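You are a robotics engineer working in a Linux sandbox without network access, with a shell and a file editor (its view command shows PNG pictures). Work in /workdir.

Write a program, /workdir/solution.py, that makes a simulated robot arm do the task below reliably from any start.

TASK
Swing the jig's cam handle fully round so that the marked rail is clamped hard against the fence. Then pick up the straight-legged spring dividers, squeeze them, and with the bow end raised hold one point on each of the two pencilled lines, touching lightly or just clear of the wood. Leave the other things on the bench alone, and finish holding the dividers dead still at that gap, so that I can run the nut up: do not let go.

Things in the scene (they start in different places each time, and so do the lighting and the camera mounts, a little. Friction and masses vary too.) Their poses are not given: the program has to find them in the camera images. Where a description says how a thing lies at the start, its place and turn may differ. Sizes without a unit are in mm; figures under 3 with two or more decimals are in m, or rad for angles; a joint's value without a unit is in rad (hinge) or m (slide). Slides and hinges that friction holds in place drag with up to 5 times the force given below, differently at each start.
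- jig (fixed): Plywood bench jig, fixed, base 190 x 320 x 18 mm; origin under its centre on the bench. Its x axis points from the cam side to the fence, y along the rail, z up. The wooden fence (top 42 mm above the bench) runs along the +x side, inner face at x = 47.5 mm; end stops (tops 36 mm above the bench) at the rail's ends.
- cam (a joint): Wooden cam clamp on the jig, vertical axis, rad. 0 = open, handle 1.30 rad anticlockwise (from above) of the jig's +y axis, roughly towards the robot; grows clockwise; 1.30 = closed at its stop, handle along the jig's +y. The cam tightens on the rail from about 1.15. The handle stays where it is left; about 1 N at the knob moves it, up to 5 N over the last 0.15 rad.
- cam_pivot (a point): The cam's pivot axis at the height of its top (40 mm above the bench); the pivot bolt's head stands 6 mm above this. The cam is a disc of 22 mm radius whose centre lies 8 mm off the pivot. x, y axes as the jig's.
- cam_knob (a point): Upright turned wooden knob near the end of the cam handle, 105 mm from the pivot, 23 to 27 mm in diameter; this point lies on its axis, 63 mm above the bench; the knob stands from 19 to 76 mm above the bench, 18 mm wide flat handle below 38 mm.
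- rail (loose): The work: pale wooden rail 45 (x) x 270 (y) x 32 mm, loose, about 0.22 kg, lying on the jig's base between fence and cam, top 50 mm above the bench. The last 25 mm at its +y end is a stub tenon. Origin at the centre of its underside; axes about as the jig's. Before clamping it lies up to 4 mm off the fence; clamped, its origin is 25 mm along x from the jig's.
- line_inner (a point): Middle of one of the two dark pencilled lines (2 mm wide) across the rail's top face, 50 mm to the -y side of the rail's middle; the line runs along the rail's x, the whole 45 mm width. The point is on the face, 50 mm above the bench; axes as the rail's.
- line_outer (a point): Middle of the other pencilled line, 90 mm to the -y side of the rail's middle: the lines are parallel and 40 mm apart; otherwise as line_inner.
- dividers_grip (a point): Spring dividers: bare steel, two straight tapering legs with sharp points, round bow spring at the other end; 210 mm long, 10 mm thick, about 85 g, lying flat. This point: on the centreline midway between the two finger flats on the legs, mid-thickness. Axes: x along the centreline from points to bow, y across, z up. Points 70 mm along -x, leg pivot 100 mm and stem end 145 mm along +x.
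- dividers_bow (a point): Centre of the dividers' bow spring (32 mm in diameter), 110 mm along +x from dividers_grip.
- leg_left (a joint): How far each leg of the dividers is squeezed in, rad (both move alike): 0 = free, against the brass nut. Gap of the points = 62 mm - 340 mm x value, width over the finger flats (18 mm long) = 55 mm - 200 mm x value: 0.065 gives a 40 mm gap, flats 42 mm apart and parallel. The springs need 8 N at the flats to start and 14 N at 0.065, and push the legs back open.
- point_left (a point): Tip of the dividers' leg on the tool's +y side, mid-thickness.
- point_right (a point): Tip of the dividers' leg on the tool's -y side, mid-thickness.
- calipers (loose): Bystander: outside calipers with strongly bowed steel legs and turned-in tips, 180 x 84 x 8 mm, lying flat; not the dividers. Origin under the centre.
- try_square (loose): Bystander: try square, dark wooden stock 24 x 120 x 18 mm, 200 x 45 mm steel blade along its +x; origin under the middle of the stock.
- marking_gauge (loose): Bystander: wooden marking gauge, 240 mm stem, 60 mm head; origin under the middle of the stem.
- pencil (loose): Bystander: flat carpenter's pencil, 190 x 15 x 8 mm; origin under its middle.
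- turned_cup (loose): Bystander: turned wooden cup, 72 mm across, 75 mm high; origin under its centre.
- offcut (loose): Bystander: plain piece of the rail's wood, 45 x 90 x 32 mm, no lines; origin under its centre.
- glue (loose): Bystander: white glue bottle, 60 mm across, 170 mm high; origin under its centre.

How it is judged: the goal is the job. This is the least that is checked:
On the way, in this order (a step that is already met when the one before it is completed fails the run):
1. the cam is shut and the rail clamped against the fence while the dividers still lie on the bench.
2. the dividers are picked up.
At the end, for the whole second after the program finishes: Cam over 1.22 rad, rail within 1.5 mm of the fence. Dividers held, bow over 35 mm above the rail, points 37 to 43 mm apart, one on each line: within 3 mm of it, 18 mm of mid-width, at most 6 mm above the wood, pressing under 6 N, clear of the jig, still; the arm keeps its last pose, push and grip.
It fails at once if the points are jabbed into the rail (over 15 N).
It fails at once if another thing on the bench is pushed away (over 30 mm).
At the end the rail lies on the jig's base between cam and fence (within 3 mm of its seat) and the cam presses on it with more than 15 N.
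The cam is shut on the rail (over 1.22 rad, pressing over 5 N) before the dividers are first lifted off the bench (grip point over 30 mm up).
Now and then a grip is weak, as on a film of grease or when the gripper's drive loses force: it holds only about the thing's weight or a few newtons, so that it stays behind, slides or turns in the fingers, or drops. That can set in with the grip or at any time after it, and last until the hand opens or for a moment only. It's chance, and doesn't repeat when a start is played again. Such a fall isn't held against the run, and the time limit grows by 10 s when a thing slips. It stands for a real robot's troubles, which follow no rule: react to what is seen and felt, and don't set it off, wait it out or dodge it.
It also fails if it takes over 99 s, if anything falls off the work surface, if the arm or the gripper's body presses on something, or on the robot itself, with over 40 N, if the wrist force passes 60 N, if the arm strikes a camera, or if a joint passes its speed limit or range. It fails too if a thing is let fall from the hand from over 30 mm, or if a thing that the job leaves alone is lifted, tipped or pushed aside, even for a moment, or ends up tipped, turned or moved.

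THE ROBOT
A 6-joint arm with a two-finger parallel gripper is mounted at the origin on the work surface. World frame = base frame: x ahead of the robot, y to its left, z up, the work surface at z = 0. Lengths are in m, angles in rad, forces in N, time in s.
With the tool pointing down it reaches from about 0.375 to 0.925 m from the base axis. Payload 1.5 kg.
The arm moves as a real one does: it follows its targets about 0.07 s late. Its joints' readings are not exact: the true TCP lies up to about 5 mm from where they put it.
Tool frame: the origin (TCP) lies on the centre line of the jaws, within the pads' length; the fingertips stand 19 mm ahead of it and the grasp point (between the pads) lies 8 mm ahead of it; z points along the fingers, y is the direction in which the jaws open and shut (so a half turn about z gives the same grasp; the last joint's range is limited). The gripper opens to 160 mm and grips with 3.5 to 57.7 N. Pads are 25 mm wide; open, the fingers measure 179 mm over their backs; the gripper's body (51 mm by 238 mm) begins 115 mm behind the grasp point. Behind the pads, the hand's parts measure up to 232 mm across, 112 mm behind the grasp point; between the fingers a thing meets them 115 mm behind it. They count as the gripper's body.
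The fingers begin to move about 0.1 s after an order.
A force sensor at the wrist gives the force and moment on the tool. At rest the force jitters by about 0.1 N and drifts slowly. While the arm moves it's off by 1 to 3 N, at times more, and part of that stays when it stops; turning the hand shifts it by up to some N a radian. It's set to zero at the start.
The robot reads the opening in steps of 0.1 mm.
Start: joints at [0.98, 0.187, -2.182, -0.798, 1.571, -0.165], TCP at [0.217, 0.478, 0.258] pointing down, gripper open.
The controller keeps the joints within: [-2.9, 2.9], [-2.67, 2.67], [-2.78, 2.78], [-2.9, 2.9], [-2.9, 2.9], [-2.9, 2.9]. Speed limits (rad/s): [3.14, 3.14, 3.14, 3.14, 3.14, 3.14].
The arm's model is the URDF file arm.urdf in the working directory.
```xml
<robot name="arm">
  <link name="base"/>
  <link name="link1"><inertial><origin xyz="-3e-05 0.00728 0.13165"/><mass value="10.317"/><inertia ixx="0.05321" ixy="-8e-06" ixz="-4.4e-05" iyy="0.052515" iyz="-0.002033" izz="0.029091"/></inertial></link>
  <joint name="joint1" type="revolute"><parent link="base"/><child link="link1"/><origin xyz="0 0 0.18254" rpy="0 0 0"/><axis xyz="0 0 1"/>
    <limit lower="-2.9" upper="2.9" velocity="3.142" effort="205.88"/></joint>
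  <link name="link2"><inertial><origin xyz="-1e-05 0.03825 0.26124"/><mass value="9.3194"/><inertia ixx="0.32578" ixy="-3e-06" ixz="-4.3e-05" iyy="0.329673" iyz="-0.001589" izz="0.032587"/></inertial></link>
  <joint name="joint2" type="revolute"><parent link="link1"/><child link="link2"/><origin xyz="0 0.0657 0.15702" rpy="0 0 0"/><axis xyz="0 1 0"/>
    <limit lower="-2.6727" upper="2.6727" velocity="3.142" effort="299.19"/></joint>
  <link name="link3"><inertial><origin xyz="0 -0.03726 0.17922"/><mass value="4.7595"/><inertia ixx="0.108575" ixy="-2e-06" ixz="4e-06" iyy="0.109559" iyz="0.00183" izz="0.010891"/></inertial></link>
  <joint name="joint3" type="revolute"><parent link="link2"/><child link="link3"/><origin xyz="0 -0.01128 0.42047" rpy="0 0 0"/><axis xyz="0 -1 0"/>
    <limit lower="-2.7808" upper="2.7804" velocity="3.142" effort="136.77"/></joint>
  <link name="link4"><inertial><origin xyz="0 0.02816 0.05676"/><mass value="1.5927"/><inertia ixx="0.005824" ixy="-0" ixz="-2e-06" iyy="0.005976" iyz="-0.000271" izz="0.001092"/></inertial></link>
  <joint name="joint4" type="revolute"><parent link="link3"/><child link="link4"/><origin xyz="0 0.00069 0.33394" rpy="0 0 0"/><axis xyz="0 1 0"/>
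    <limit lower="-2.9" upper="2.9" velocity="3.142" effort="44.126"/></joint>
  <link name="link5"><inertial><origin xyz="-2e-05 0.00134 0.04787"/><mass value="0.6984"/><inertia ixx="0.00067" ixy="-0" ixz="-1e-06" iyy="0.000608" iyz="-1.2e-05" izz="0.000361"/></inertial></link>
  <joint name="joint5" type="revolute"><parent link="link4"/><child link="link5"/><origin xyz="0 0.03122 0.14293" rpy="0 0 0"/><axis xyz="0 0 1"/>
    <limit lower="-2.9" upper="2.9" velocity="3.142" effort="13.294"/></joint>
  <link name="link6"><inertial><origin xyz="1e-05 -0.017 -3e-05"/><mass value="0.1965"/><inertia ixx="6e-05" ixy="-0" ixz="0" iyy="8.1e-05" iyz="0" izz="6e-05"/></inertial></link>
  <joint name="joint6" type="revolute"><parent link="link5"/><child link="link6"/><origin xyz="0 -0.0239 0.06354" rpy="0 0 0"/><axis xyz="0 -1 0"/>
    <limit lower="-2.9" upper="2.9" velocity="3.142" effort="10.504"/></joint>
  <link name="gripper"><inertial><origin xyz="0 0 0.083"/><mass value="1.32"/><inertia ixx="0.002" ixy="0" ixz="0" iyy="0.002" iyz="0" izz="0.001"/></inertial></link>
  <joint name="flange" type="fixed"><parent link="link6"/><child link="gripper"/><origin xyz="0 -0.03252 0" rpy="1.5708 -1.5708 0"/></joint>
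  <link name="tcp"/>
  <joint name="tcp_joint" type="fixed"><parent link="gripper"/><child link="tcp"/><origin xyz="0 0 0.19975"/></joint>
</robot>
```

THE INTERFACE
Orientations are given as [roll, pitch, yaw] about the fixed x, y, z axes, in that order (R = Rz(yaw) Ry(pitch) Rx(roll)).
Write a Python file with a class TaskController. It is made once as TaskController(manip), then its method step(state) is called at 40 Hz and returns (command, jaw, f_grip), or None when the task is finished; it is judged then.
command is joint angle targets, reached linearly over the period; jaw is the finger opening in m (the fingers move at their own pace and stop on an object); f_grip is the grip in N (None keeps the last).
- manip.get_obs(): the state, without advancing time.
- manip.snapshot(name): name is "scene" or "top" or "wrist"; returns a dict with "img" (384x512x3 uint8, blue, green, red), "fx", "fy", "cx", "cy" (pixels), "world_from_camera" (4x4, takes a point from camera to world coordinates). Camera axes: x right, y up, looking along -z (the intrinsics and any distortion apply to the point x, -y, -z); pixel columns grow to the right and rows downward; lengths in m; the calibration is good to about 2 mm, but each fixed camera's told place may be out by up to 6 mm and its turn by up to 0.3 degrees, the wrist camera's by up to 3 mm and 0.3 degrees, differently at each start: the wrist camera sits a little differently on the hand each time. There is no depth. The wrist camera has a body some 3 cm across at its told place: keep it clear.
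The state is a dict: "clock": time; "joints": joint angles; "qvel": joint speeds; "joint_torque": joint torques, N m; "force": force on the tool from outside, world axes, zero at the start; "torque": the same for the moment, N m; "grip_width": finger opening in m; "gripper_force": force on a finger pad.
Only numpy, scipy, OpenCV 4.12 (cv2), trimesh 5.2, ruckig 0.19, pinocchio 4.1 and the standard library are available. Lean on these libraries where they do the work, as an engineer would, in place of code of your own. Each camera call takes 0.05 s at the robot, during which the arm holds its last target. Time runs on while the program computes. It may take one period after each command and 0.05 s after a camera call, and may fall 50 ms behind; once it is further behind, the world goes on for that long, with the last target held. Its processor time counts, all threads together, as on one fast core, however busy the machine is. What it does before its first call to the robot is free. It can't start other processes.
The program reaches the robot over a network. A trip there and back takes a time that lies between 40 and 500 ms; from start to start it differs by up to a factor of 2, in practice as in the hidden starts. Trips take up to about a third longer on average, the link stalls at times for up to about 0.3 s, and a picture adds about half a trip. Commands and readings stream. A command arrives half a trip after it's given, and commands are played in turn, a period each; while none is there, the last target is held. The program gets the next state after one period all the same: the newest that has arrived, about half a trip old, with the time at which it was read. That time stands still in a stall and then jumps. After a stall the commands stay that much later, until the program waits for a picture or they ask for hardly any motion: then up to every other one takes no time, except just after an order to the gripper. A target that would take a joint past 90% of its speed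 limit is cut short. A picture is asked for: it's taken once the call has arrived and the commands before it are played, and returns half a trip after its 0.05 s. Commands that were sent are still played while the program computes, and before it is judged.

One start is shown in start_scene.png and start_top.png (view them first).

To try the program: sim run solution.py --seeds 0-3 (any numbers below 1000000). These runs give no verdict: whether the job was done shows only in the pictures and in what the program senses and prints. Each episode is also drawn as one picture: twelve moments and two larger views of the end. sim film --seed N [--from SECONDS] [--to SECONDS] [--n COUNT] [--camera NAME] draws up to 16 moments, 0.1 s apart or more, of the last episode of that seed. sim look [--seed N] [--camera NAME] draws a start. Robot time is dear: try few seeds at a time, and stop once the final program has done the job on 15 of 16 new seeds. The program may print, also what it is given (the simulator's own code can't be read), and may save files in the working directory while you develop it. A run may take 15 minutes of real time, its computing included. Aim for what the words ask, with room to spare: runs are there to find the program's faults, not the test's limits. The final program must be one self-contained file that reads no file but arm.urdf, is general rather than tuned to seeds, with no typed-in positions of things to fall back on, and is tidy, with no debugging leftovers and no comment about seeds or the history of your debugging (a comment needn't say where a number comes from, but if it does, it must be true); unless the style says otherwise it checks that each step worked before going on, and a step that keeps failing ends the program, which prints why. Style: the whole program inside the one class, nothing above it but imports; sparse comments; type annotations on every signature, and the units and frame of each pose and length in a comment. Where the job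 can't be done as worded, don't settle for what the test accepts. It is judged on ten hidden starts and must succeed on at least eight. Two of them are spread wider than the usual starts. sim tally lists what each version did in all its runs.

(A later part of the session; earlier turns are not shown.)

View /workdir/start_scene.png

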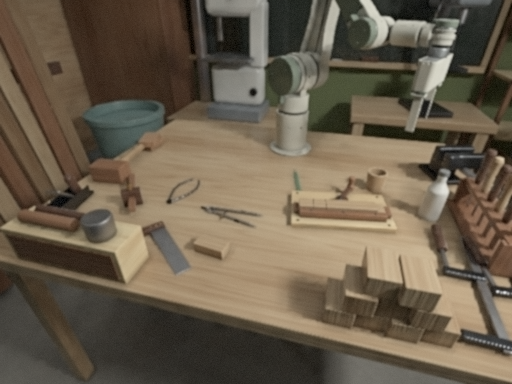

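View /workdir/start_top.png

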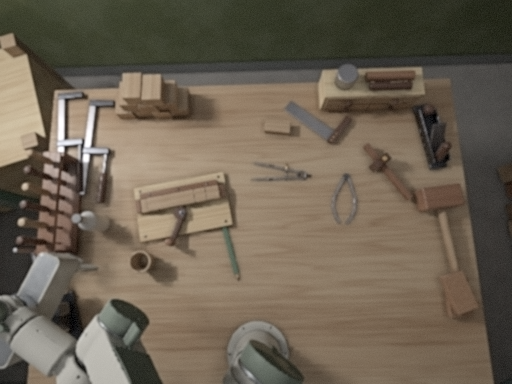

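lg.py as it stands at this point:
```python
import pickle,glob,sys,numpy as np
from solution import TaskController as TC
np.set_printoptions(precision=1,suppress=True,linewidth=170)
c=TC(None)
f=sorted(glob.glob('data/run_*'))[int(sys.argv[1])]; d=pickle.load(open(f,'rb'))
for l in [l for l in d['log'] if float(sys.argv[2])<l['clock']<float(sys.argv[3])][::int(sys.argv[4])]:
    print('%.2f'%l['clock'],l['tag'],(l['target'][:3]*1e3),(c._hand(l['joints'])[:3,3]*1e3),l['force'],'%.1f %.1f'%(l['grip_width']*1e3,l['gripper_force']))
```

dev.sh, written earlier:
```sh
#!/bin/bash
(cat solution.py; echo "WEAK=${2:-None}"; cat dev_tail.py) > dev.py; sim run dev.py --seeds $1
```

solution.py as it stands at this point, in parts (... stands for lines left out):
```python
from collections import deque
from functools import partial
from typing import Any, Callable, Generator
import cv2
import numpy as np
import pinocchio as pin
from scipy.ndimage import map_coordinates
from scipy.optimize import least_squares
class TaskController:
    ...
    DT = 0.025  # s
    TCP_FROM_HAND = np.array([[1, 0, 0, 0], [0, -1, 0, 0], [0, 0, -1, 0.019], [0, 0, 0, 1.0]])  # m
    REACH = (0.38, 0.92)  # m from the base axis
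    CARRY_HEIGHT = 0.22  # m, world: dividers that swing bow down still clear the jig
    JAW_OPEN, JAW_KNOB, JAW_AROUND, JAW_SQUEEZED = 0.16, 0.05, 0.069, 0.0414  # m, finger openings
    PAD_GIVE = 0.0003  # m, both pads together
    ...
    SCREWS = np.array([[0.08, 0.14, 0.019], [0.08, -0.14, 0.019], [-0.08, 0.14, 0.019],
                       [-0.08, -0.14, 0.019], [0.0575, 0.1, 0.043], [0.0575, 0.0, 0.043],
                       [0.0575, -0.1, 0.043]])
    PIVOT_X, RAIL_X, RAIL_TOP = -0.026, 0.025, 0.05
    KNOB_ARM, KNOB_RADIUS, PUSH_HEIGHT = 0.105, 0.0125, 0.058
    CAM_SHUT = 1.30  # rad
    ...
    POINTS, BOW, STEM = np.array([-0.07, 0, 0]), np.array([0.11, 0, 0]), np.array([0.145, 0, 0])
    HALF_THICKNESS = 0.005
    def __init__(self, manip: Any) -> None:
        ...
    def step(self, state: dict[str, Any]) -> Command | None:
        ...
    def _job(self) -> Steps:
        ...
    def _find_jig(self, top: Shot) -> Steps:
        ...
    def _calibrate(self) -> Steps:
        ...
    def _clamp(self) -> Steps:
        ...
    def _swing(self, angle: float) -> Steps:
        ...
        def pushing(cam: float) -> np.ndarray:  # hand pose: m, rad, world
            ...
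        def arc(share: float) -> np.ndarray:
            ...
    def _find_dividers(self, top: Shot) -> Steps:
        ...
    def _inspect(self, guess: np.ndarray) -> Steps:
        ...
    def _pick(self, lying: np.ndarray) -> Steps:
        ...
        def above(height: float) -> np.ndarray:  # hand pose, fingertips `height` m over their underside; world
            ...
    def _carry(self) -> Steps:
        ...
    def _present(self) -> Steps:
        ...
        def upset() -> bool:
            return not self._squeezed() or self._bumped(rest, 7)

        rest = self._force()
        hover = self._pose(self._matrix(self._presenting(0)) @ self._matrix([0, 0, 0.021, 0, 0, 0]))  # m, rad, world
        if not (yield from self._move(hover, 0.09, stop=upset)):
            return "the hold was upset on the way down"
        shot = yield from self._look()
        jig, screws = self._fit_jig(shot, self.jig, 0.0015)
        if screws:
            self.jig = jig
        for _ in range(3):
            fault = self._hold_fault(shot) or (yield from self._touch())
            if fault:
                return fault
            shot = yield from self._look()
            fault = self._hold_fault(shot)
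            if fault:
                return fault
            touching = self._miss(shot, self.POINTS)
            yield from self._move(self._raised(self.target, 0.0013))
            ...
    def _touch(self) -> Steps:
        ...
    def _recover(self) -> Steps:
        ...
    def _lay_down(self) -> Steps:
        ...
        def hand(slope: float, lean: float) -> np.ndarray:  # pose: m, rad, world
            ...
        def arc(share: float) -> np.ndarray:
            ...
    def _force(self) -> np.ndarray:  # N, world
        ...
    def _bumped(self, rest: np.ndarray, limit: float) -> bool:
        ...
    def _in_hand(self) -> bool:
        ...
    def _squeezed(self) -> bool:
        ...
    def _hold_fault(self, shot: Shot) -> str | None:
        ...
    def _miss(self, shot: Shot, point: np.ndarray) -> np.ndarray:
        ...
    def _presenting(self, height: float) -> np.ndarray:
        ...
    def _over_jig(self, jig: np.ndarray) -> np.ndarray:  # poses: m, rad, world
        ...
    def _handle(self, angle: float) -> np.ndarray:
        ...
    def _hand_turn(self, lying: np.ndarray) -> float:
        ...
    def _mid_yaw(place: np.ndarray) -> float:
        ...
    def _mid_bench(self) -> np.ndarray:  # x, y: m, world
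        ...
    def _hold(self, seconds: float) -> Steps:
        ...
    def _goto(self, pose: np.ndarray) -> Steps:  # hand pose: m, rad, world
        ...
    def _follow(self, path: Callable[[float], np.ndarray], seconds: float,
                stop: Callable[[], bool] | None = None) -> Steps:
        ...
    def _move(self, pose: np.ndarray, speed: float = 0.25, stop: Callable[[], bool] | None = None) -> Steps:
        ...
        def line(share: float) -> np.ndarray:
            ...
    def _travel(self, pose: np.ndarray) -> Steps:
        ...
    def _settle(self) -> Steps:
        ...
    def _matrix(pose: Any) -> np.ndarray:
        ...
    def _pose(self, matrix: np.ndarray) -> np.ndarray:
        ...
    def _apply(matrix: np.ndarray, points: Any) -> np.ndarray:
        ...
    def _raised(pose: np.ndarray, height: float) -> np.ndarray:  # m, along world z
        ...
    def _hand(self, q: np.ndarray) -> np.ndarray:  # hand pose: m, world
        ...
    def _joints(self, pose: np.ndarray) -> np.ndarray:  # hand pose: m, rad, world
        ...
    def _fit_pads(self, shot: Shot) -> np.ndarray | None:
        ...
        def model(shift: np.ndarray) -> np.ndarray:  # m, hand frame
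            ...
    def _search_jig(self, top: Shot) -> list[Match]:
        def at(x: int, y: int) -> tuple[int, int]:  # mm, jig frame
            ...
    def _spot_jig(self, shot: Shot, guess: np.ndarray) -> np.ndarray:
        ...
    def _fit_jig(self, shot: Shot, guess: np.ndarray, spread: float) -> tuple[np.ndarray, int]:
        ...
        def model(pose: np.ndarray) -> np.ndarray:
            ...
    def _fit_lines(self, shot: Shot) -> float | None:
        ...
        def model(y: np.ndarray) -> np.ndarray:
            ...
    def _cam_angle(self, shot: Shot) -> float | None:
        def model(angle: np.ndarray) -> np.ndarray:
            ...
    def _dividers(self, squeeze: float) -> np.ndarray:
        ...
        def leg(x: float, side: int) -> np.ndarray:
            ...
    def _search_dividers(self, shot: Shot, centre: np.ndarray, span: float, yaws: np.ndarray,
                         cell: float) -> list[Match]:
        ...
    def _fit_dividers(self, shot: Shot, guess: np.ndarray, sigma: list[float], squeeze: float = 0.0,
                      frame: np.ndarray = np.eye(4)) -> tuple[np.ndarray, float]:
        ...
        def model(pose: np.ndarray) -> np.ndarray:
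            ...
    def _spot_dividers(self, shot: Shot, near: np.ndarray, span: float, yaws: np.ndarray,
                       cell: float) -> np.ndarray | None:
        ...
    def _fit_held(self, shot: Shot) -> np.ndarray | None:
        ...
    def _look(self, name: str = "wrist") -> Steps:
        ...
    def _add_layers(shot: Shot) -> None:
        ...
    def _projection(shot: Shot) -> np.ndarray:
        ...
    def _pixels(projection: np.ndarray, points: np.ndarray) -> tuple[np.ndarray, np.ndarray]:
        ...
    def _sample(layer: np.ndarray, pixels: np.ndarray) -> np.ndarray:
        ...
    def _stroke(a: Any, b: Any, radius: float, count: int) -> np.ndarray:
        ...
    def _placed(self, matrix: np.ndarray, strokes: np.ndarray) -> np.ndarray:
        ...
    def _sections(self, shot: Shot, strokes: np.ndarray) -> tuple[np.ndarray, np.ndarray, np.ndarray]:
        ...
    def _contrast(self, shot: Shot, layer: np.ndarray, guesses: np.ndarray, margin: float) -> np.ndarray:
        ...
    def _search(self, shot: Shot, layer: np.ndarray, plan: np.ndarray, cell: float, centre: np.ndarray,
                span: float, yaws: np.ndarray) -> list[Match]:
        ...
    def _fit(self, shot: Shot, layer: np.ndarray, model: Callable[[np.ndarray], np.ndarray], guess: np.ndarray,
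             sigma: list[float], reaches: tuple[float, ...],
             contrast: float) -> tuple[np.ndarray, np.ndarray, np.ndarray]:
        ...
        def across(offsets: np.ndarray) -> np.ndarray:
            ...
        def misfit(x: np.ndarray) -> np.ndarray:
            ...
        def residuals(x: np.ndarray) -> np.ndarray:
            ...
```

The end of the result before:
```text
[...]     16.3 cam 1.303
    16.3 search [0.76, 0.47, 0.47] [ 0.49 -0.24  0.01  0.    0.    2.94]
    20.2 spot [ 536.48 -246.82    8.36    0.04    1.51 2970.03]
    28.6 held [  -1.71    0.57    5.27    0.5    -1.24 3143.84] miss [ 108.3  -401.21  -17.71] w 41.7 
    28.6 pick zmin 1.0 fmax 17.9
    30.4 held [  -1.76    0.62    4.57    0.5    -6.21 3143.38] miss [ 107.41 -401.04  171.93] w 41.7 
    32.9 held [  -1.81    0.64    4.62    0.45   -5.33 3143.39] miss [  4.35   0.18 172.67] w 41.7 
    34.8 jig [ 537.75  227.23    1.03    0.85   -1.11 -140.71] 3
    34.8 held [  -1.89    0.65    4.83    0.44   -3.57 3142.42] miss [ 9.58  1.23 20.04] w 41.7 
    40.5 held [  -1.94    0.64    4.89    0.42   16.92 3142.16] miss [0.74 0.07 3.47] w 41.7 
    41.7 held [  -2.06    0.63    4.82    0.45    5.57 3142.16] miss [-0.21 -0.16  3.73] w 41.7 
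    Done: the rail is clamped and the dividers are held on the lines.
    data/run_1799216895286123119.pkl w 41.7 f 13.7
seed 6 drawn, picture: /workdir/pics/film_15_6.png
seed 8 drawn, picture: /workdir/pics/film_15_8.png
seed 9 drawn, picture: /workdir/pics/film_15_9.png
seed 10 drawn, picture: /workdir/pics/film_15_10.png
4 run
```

```bash
cd /workdir; sed -i 's/self._raised(self.target, 0.0013)/self._raised(self.target, 0.0017)/' solution.py; ./dev.sh 9 "(3.8,99)" | sed -n '1,2p;11,$p'; ./dev.sh 10 "(9,99)" | sed -n '1,2p;11,$p'
```

```text
seed 9: ran (60.45 s, 0.56 s of it while the program computed)
  peaks (forces smoothed over 0.04 s; joint_speed as a share of its limit): {'wrist_N': 21.65, 'joint_speed': 0.59}
    16.1 cam 1.286
    16.1 search [0.78, 0.46, 0.43] [ 0.49 -0.25  0.01  0.    0.    1.62]
    19.8 spot [ 492.63 -294.44    9.61   -0.01    0.12 1632.8 ]
    28.5 held [  -1.64    0.36    4.96    0.53  -13.82 3146.82] miss [-124.31 -456.71  -19.64] w 41.7 
    28.5 pick zmin 1.0 fmax 17.5
    30.4 held [  -1.74    0.42    4.81    0.51  -12.7  3145.83] miss [-124.85 -456.01  171.01] w 41.7 
    32.8 held [  -1.74    0.42    4.81    0.51  -12.7  3145.83] miss [  4.7    0.16 171.9 ] w 41.4 the dividers left the hand
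    Attempt 1: the dividers left the hand.
    36.7 spot [ 520.44  -44.66   26.76    0.16   -0.88 2605.96]
    39.6 spot [ 519.6   -42.45   20.27 -201.03  -56.36 2615.55]
    46.5 held [  -1.48    0.78    2.54    0.24    4.15 3147.99] miss [ -10.7  -181.03  -11.49] w 41.7 
    46.5 pick zmin 1.0 fmax 17.5
    48.3 held [  -1.33    0.65    2.09    0.09   -9.75 3146.95] miss [ -11.34 -179.91  168.05] w 41.7 
    50.0 held [  -1.03    0.45    2.47    0.31  -13.84 3147.24] miss [  6.19   0.23 169.33] w 41.7 
    51.9 jig [536.31 172.19   2.22   0.65  -0.98 110.87] 3
    51.9 held [  -1.1     0.52    2.22    0.41  -22.92 3146.98] miss [ 9.47  0.62 18.36] w 41.7 
    57.5 held [  -1.16    0.48    2.42    0.35   -8.56 3145.96] miss [ 0.54 -0.14  3.19] w 41.7 
    59.0 held [  -1.2     0.49    2.3     0.31  -17.7  3145.96] miss [ 0.05 -0.09  4.1 ] w 41.7 
    Done: the rail is clamped and the dividers are held on the lines.
    data/run_1799216991132434927.pkl w 41.7 f 13.7
seed 9 drawn, picture: /workdir/pics/film_16_9.png
1 run
seed 10: ran (61.91 s, 0.63 s of it while the program computed)
  peaks (forces smoothed over 0.04 s; joint_speed as a share of its limit): {'wrist_N': 19.38, 'joint_speed': 0.62}
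    16.2 cam 1.3
    16.2 search [0.76, 0.47, 0.47] [ 0.49 -0.24  0.01  0.    0.    2.94]
    20.0 spot [ 536.51 -246.84    8.4     0.08    1.49 2970.07]
    28.5 held [  -1.69    0.57    5.23    0.51   -1.35 3143.56] miss [ 108.34 -401.21  -17.61] w 41.7 
    28.5 pick zmin 1.0 fmax 17.9
    30.3 held [  -1.72    0.62    4.65    0.56   -6.31 3143.4 ] miss [ 107.46 -401.04  172.12] w 41.7 
    32.7 held [  -1.8     0.64    4.69    0.46   -3.52 3143.4 ] miss [  4.38   0.2  172.92] w 41.7 
    34.6 jig [ 537.74  227.2     1.06    0.85   -1.14 -140.61] 3
    34.6 held [  -1.85    0.64    4.91    0.45   -3.11 3142.61] miss [ 9.61  1.28 19.82] w 41.7 
    Attempt 1: the grip gave way.
    40.5 spot [ 481.93  163.9    43.82  -28.52  253.48 2999.48]
    43.1 spot [ 482.19  164.45   43.84   41.68  252.34 3000.94]
    50.0 held [  -1.63    0.48    3.04    0.36   -4.   3142.94] miss [-5.48  1.22 31.88] w 41.7 
    50.0 pick zmin 1.0 fmax 17.9
    51.6 held [  -1.91    0.64    2.56    0.54   -3.7  3143.77] miss [ -4.63   0.56 169.49] w 41.7 
    52.4 held [  -1.73    0.64    2.63    0.61   -9.37 3143.6 ] miss [  6.15   0.25 170.73] w 41.7 
    54.3 jig [ 537.67  227.28    0.93    0.63   -1.01 -140.02] 3
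    54.3 held [  -1.49    0.62    3.03    0.56  -13.39 3142.24] miss [ 9.45 -0.15 19.24] w 41.7 
    59.2 held [  -1.74    0.64    2.78    0.47    1.61 3141.63] miss [0.2  0.07 4.44] w 41.7 
    60.5 held [  -1.65    0.64    2.86    0.61  -10.21 3142.29] miss [-0.26  0.08  5.25] w 41.7 
    Done: the rail is clamped and the dividers are held on the lines.
    data/run_1799217078365254997.pkl w 41.7 f 13.7
seed 10 drawn, picture: /workdir/pics/film_17_10.png
1 run
```

```bash
cd /workdir; sim film --seed 9 --from 31 --to 34 --n 12 --camera wrist; sim film --seed 10 --from 36 --to 38.5 --n 12 --camera wrist; python - <<'E'
import pickle,cv2,numpy as np
out=[]
for f in ('data/run_1799216991132434927.pkl','data/run_1799217078365254997.pkl'):
    S=pickle.load(open(f,'rb'))['shots']; i=[k for k,s in enumerate(S) if s['tag'].startswith('recover')][0]
    out.append(np.hstack([s['img'] for s in S[i:i+4]]))
cv2.imwrite('m.png',np.vstack(out))
E
python lg.py -1 36 38 3
```

View /workdir/m.png

```text
picture: /workdir/pics/part_0_9.png
picture: /workdir/pics/part_1_10.png
36.02 present/touch [489.5 161.8  86.1] [489.6 161.8  86.2] [ 0.1  0.1 -0.5] 41.7 13.7
36.09 present/touch [489.5 161.8  85.5] [489.6 161.8  86.2] [ 0.  -0.1 -0.6] 41.7 13.7
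36.17 present/touch [489.5 161.8  84.6] [489.6 161.8  86.2] [ 0.2  0.  -0.4] 41.7 13.7
36.24 present/touch [489.5 161.8  84.2] [489.6 161.8  86.2] [-0.1  0.1 -0.5] 41.7 13.7
36.32 present/touch [489.5 161.8  84.2] [489.8 161.9  86. ] [0.1 0.1 0.1] 41.7 13.7
36.39 present/touch [489.5 161.8  84.2] [489.8 161.9  85.2] [ 0.6  0.3 -0.7] 41.7 13.7
36.47 present/touch [489.5 161.8  84.2] [489.3 161.8  84.1] [ 0.  -0.3 -1.2] 41.7 13.7
36.54 present/touch [489.5 161.8  84.2] [489.1 161.8  83.8] [-0.3 -0.1 -0.9] 41.7 13.7
36.61 present/touch [489.5 161.8  84.2] [489.4 161.9  84. ] [ 0.  -0.1  0.3] 62.9 0.0
36.69 present/touch [489.5 161.8  84.2] [489.4 161.9  84. ] [-0.1 -0.1  0.1] 50.0 0.0
36.77 recover/hold [489.5 161.8  84.2] [489.4 161.8  83.9] [ 0.1 -0.2  0.3] 43.2 0.0
36.84 recover/hold [489.5 161.8  84.2] [489.5 161.9  84. ] [-0.  -0.1  0.2] 41.7 0.0
36.92 recover/hold [489.5 161.8  84.2] [489.4 161.8  83.9] [-0.3 -0.1  0.3] 41.4 0.0
36.99 recover/hold [489.5 161.8  84.2] [489.4 161.9  84. ] [-0.1 -0.   0.4] 41.4 0.0
37.07 recover/hold [489.5 161.8  84.2] [489.4 161.9  84. ] [-0.2 -0.1  0.1] 41.4 0.0
37.13 recover/hold [489.5 161.8  84.2] [489.4 161.9  84. ] [-0.1 -0.2  0.4] 41.4 0.0
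37.22 recover/hold [489.5 161.8  84.2] [489.4 161.9  84. ] [-0.1  0.1  0.3] 41.4 0.0
37.29 recover/hold [489.5 161.8  84.2] [489.4 161.9  84. ] [-0.2  0.   0.5] 41.4 0.0
37.37 recover/hold [489.5 161.8  84.2] [489.4 161.9  84. ] [-0.1  0.1  0.5] 47.1 0.0
37.44 recover/move [489.5 161.8  84.2] [489.4 161.9  84. ] [-0.1  0.   0.3] 60.2 0.0
37.52 recover/move [489.5 161.8  85.4] [489.5 161.9  84.1] [0.  0.1 0.4] 67.2 0.0
37.58 recover/move [489.5 161.8  89.6] [489.5 161.9  84.1] [-0.2  0.   0.2] 68.5 0.0
37.66 recover/move [489.5 161.8  97.5] [489.5 161.9  84.1] [-0.2  0.1  0.1] 69.0 0.0
37.74 recover/move [489.5 161.8 108.7] [489.4 161.8  84.4] [ 0.2  0.3 -0.5] 69.0 0.0
37.82 recover/move [489.5 161.8 121.9] [488.3 161.6  86.5] [-1.  -0.4 -1.1] 69.0 0.0
37.89 recover/move [489.5 161.8 135.4] [487.5 161.6  92.6] [-0.4  0.5 -1.5] 69.0 0.0
37.97 recover/move [489.5 161.8 147.4] [488.3 161.7 103.3] [-0.4  0.4 -1.6] 69.0 0.0
```

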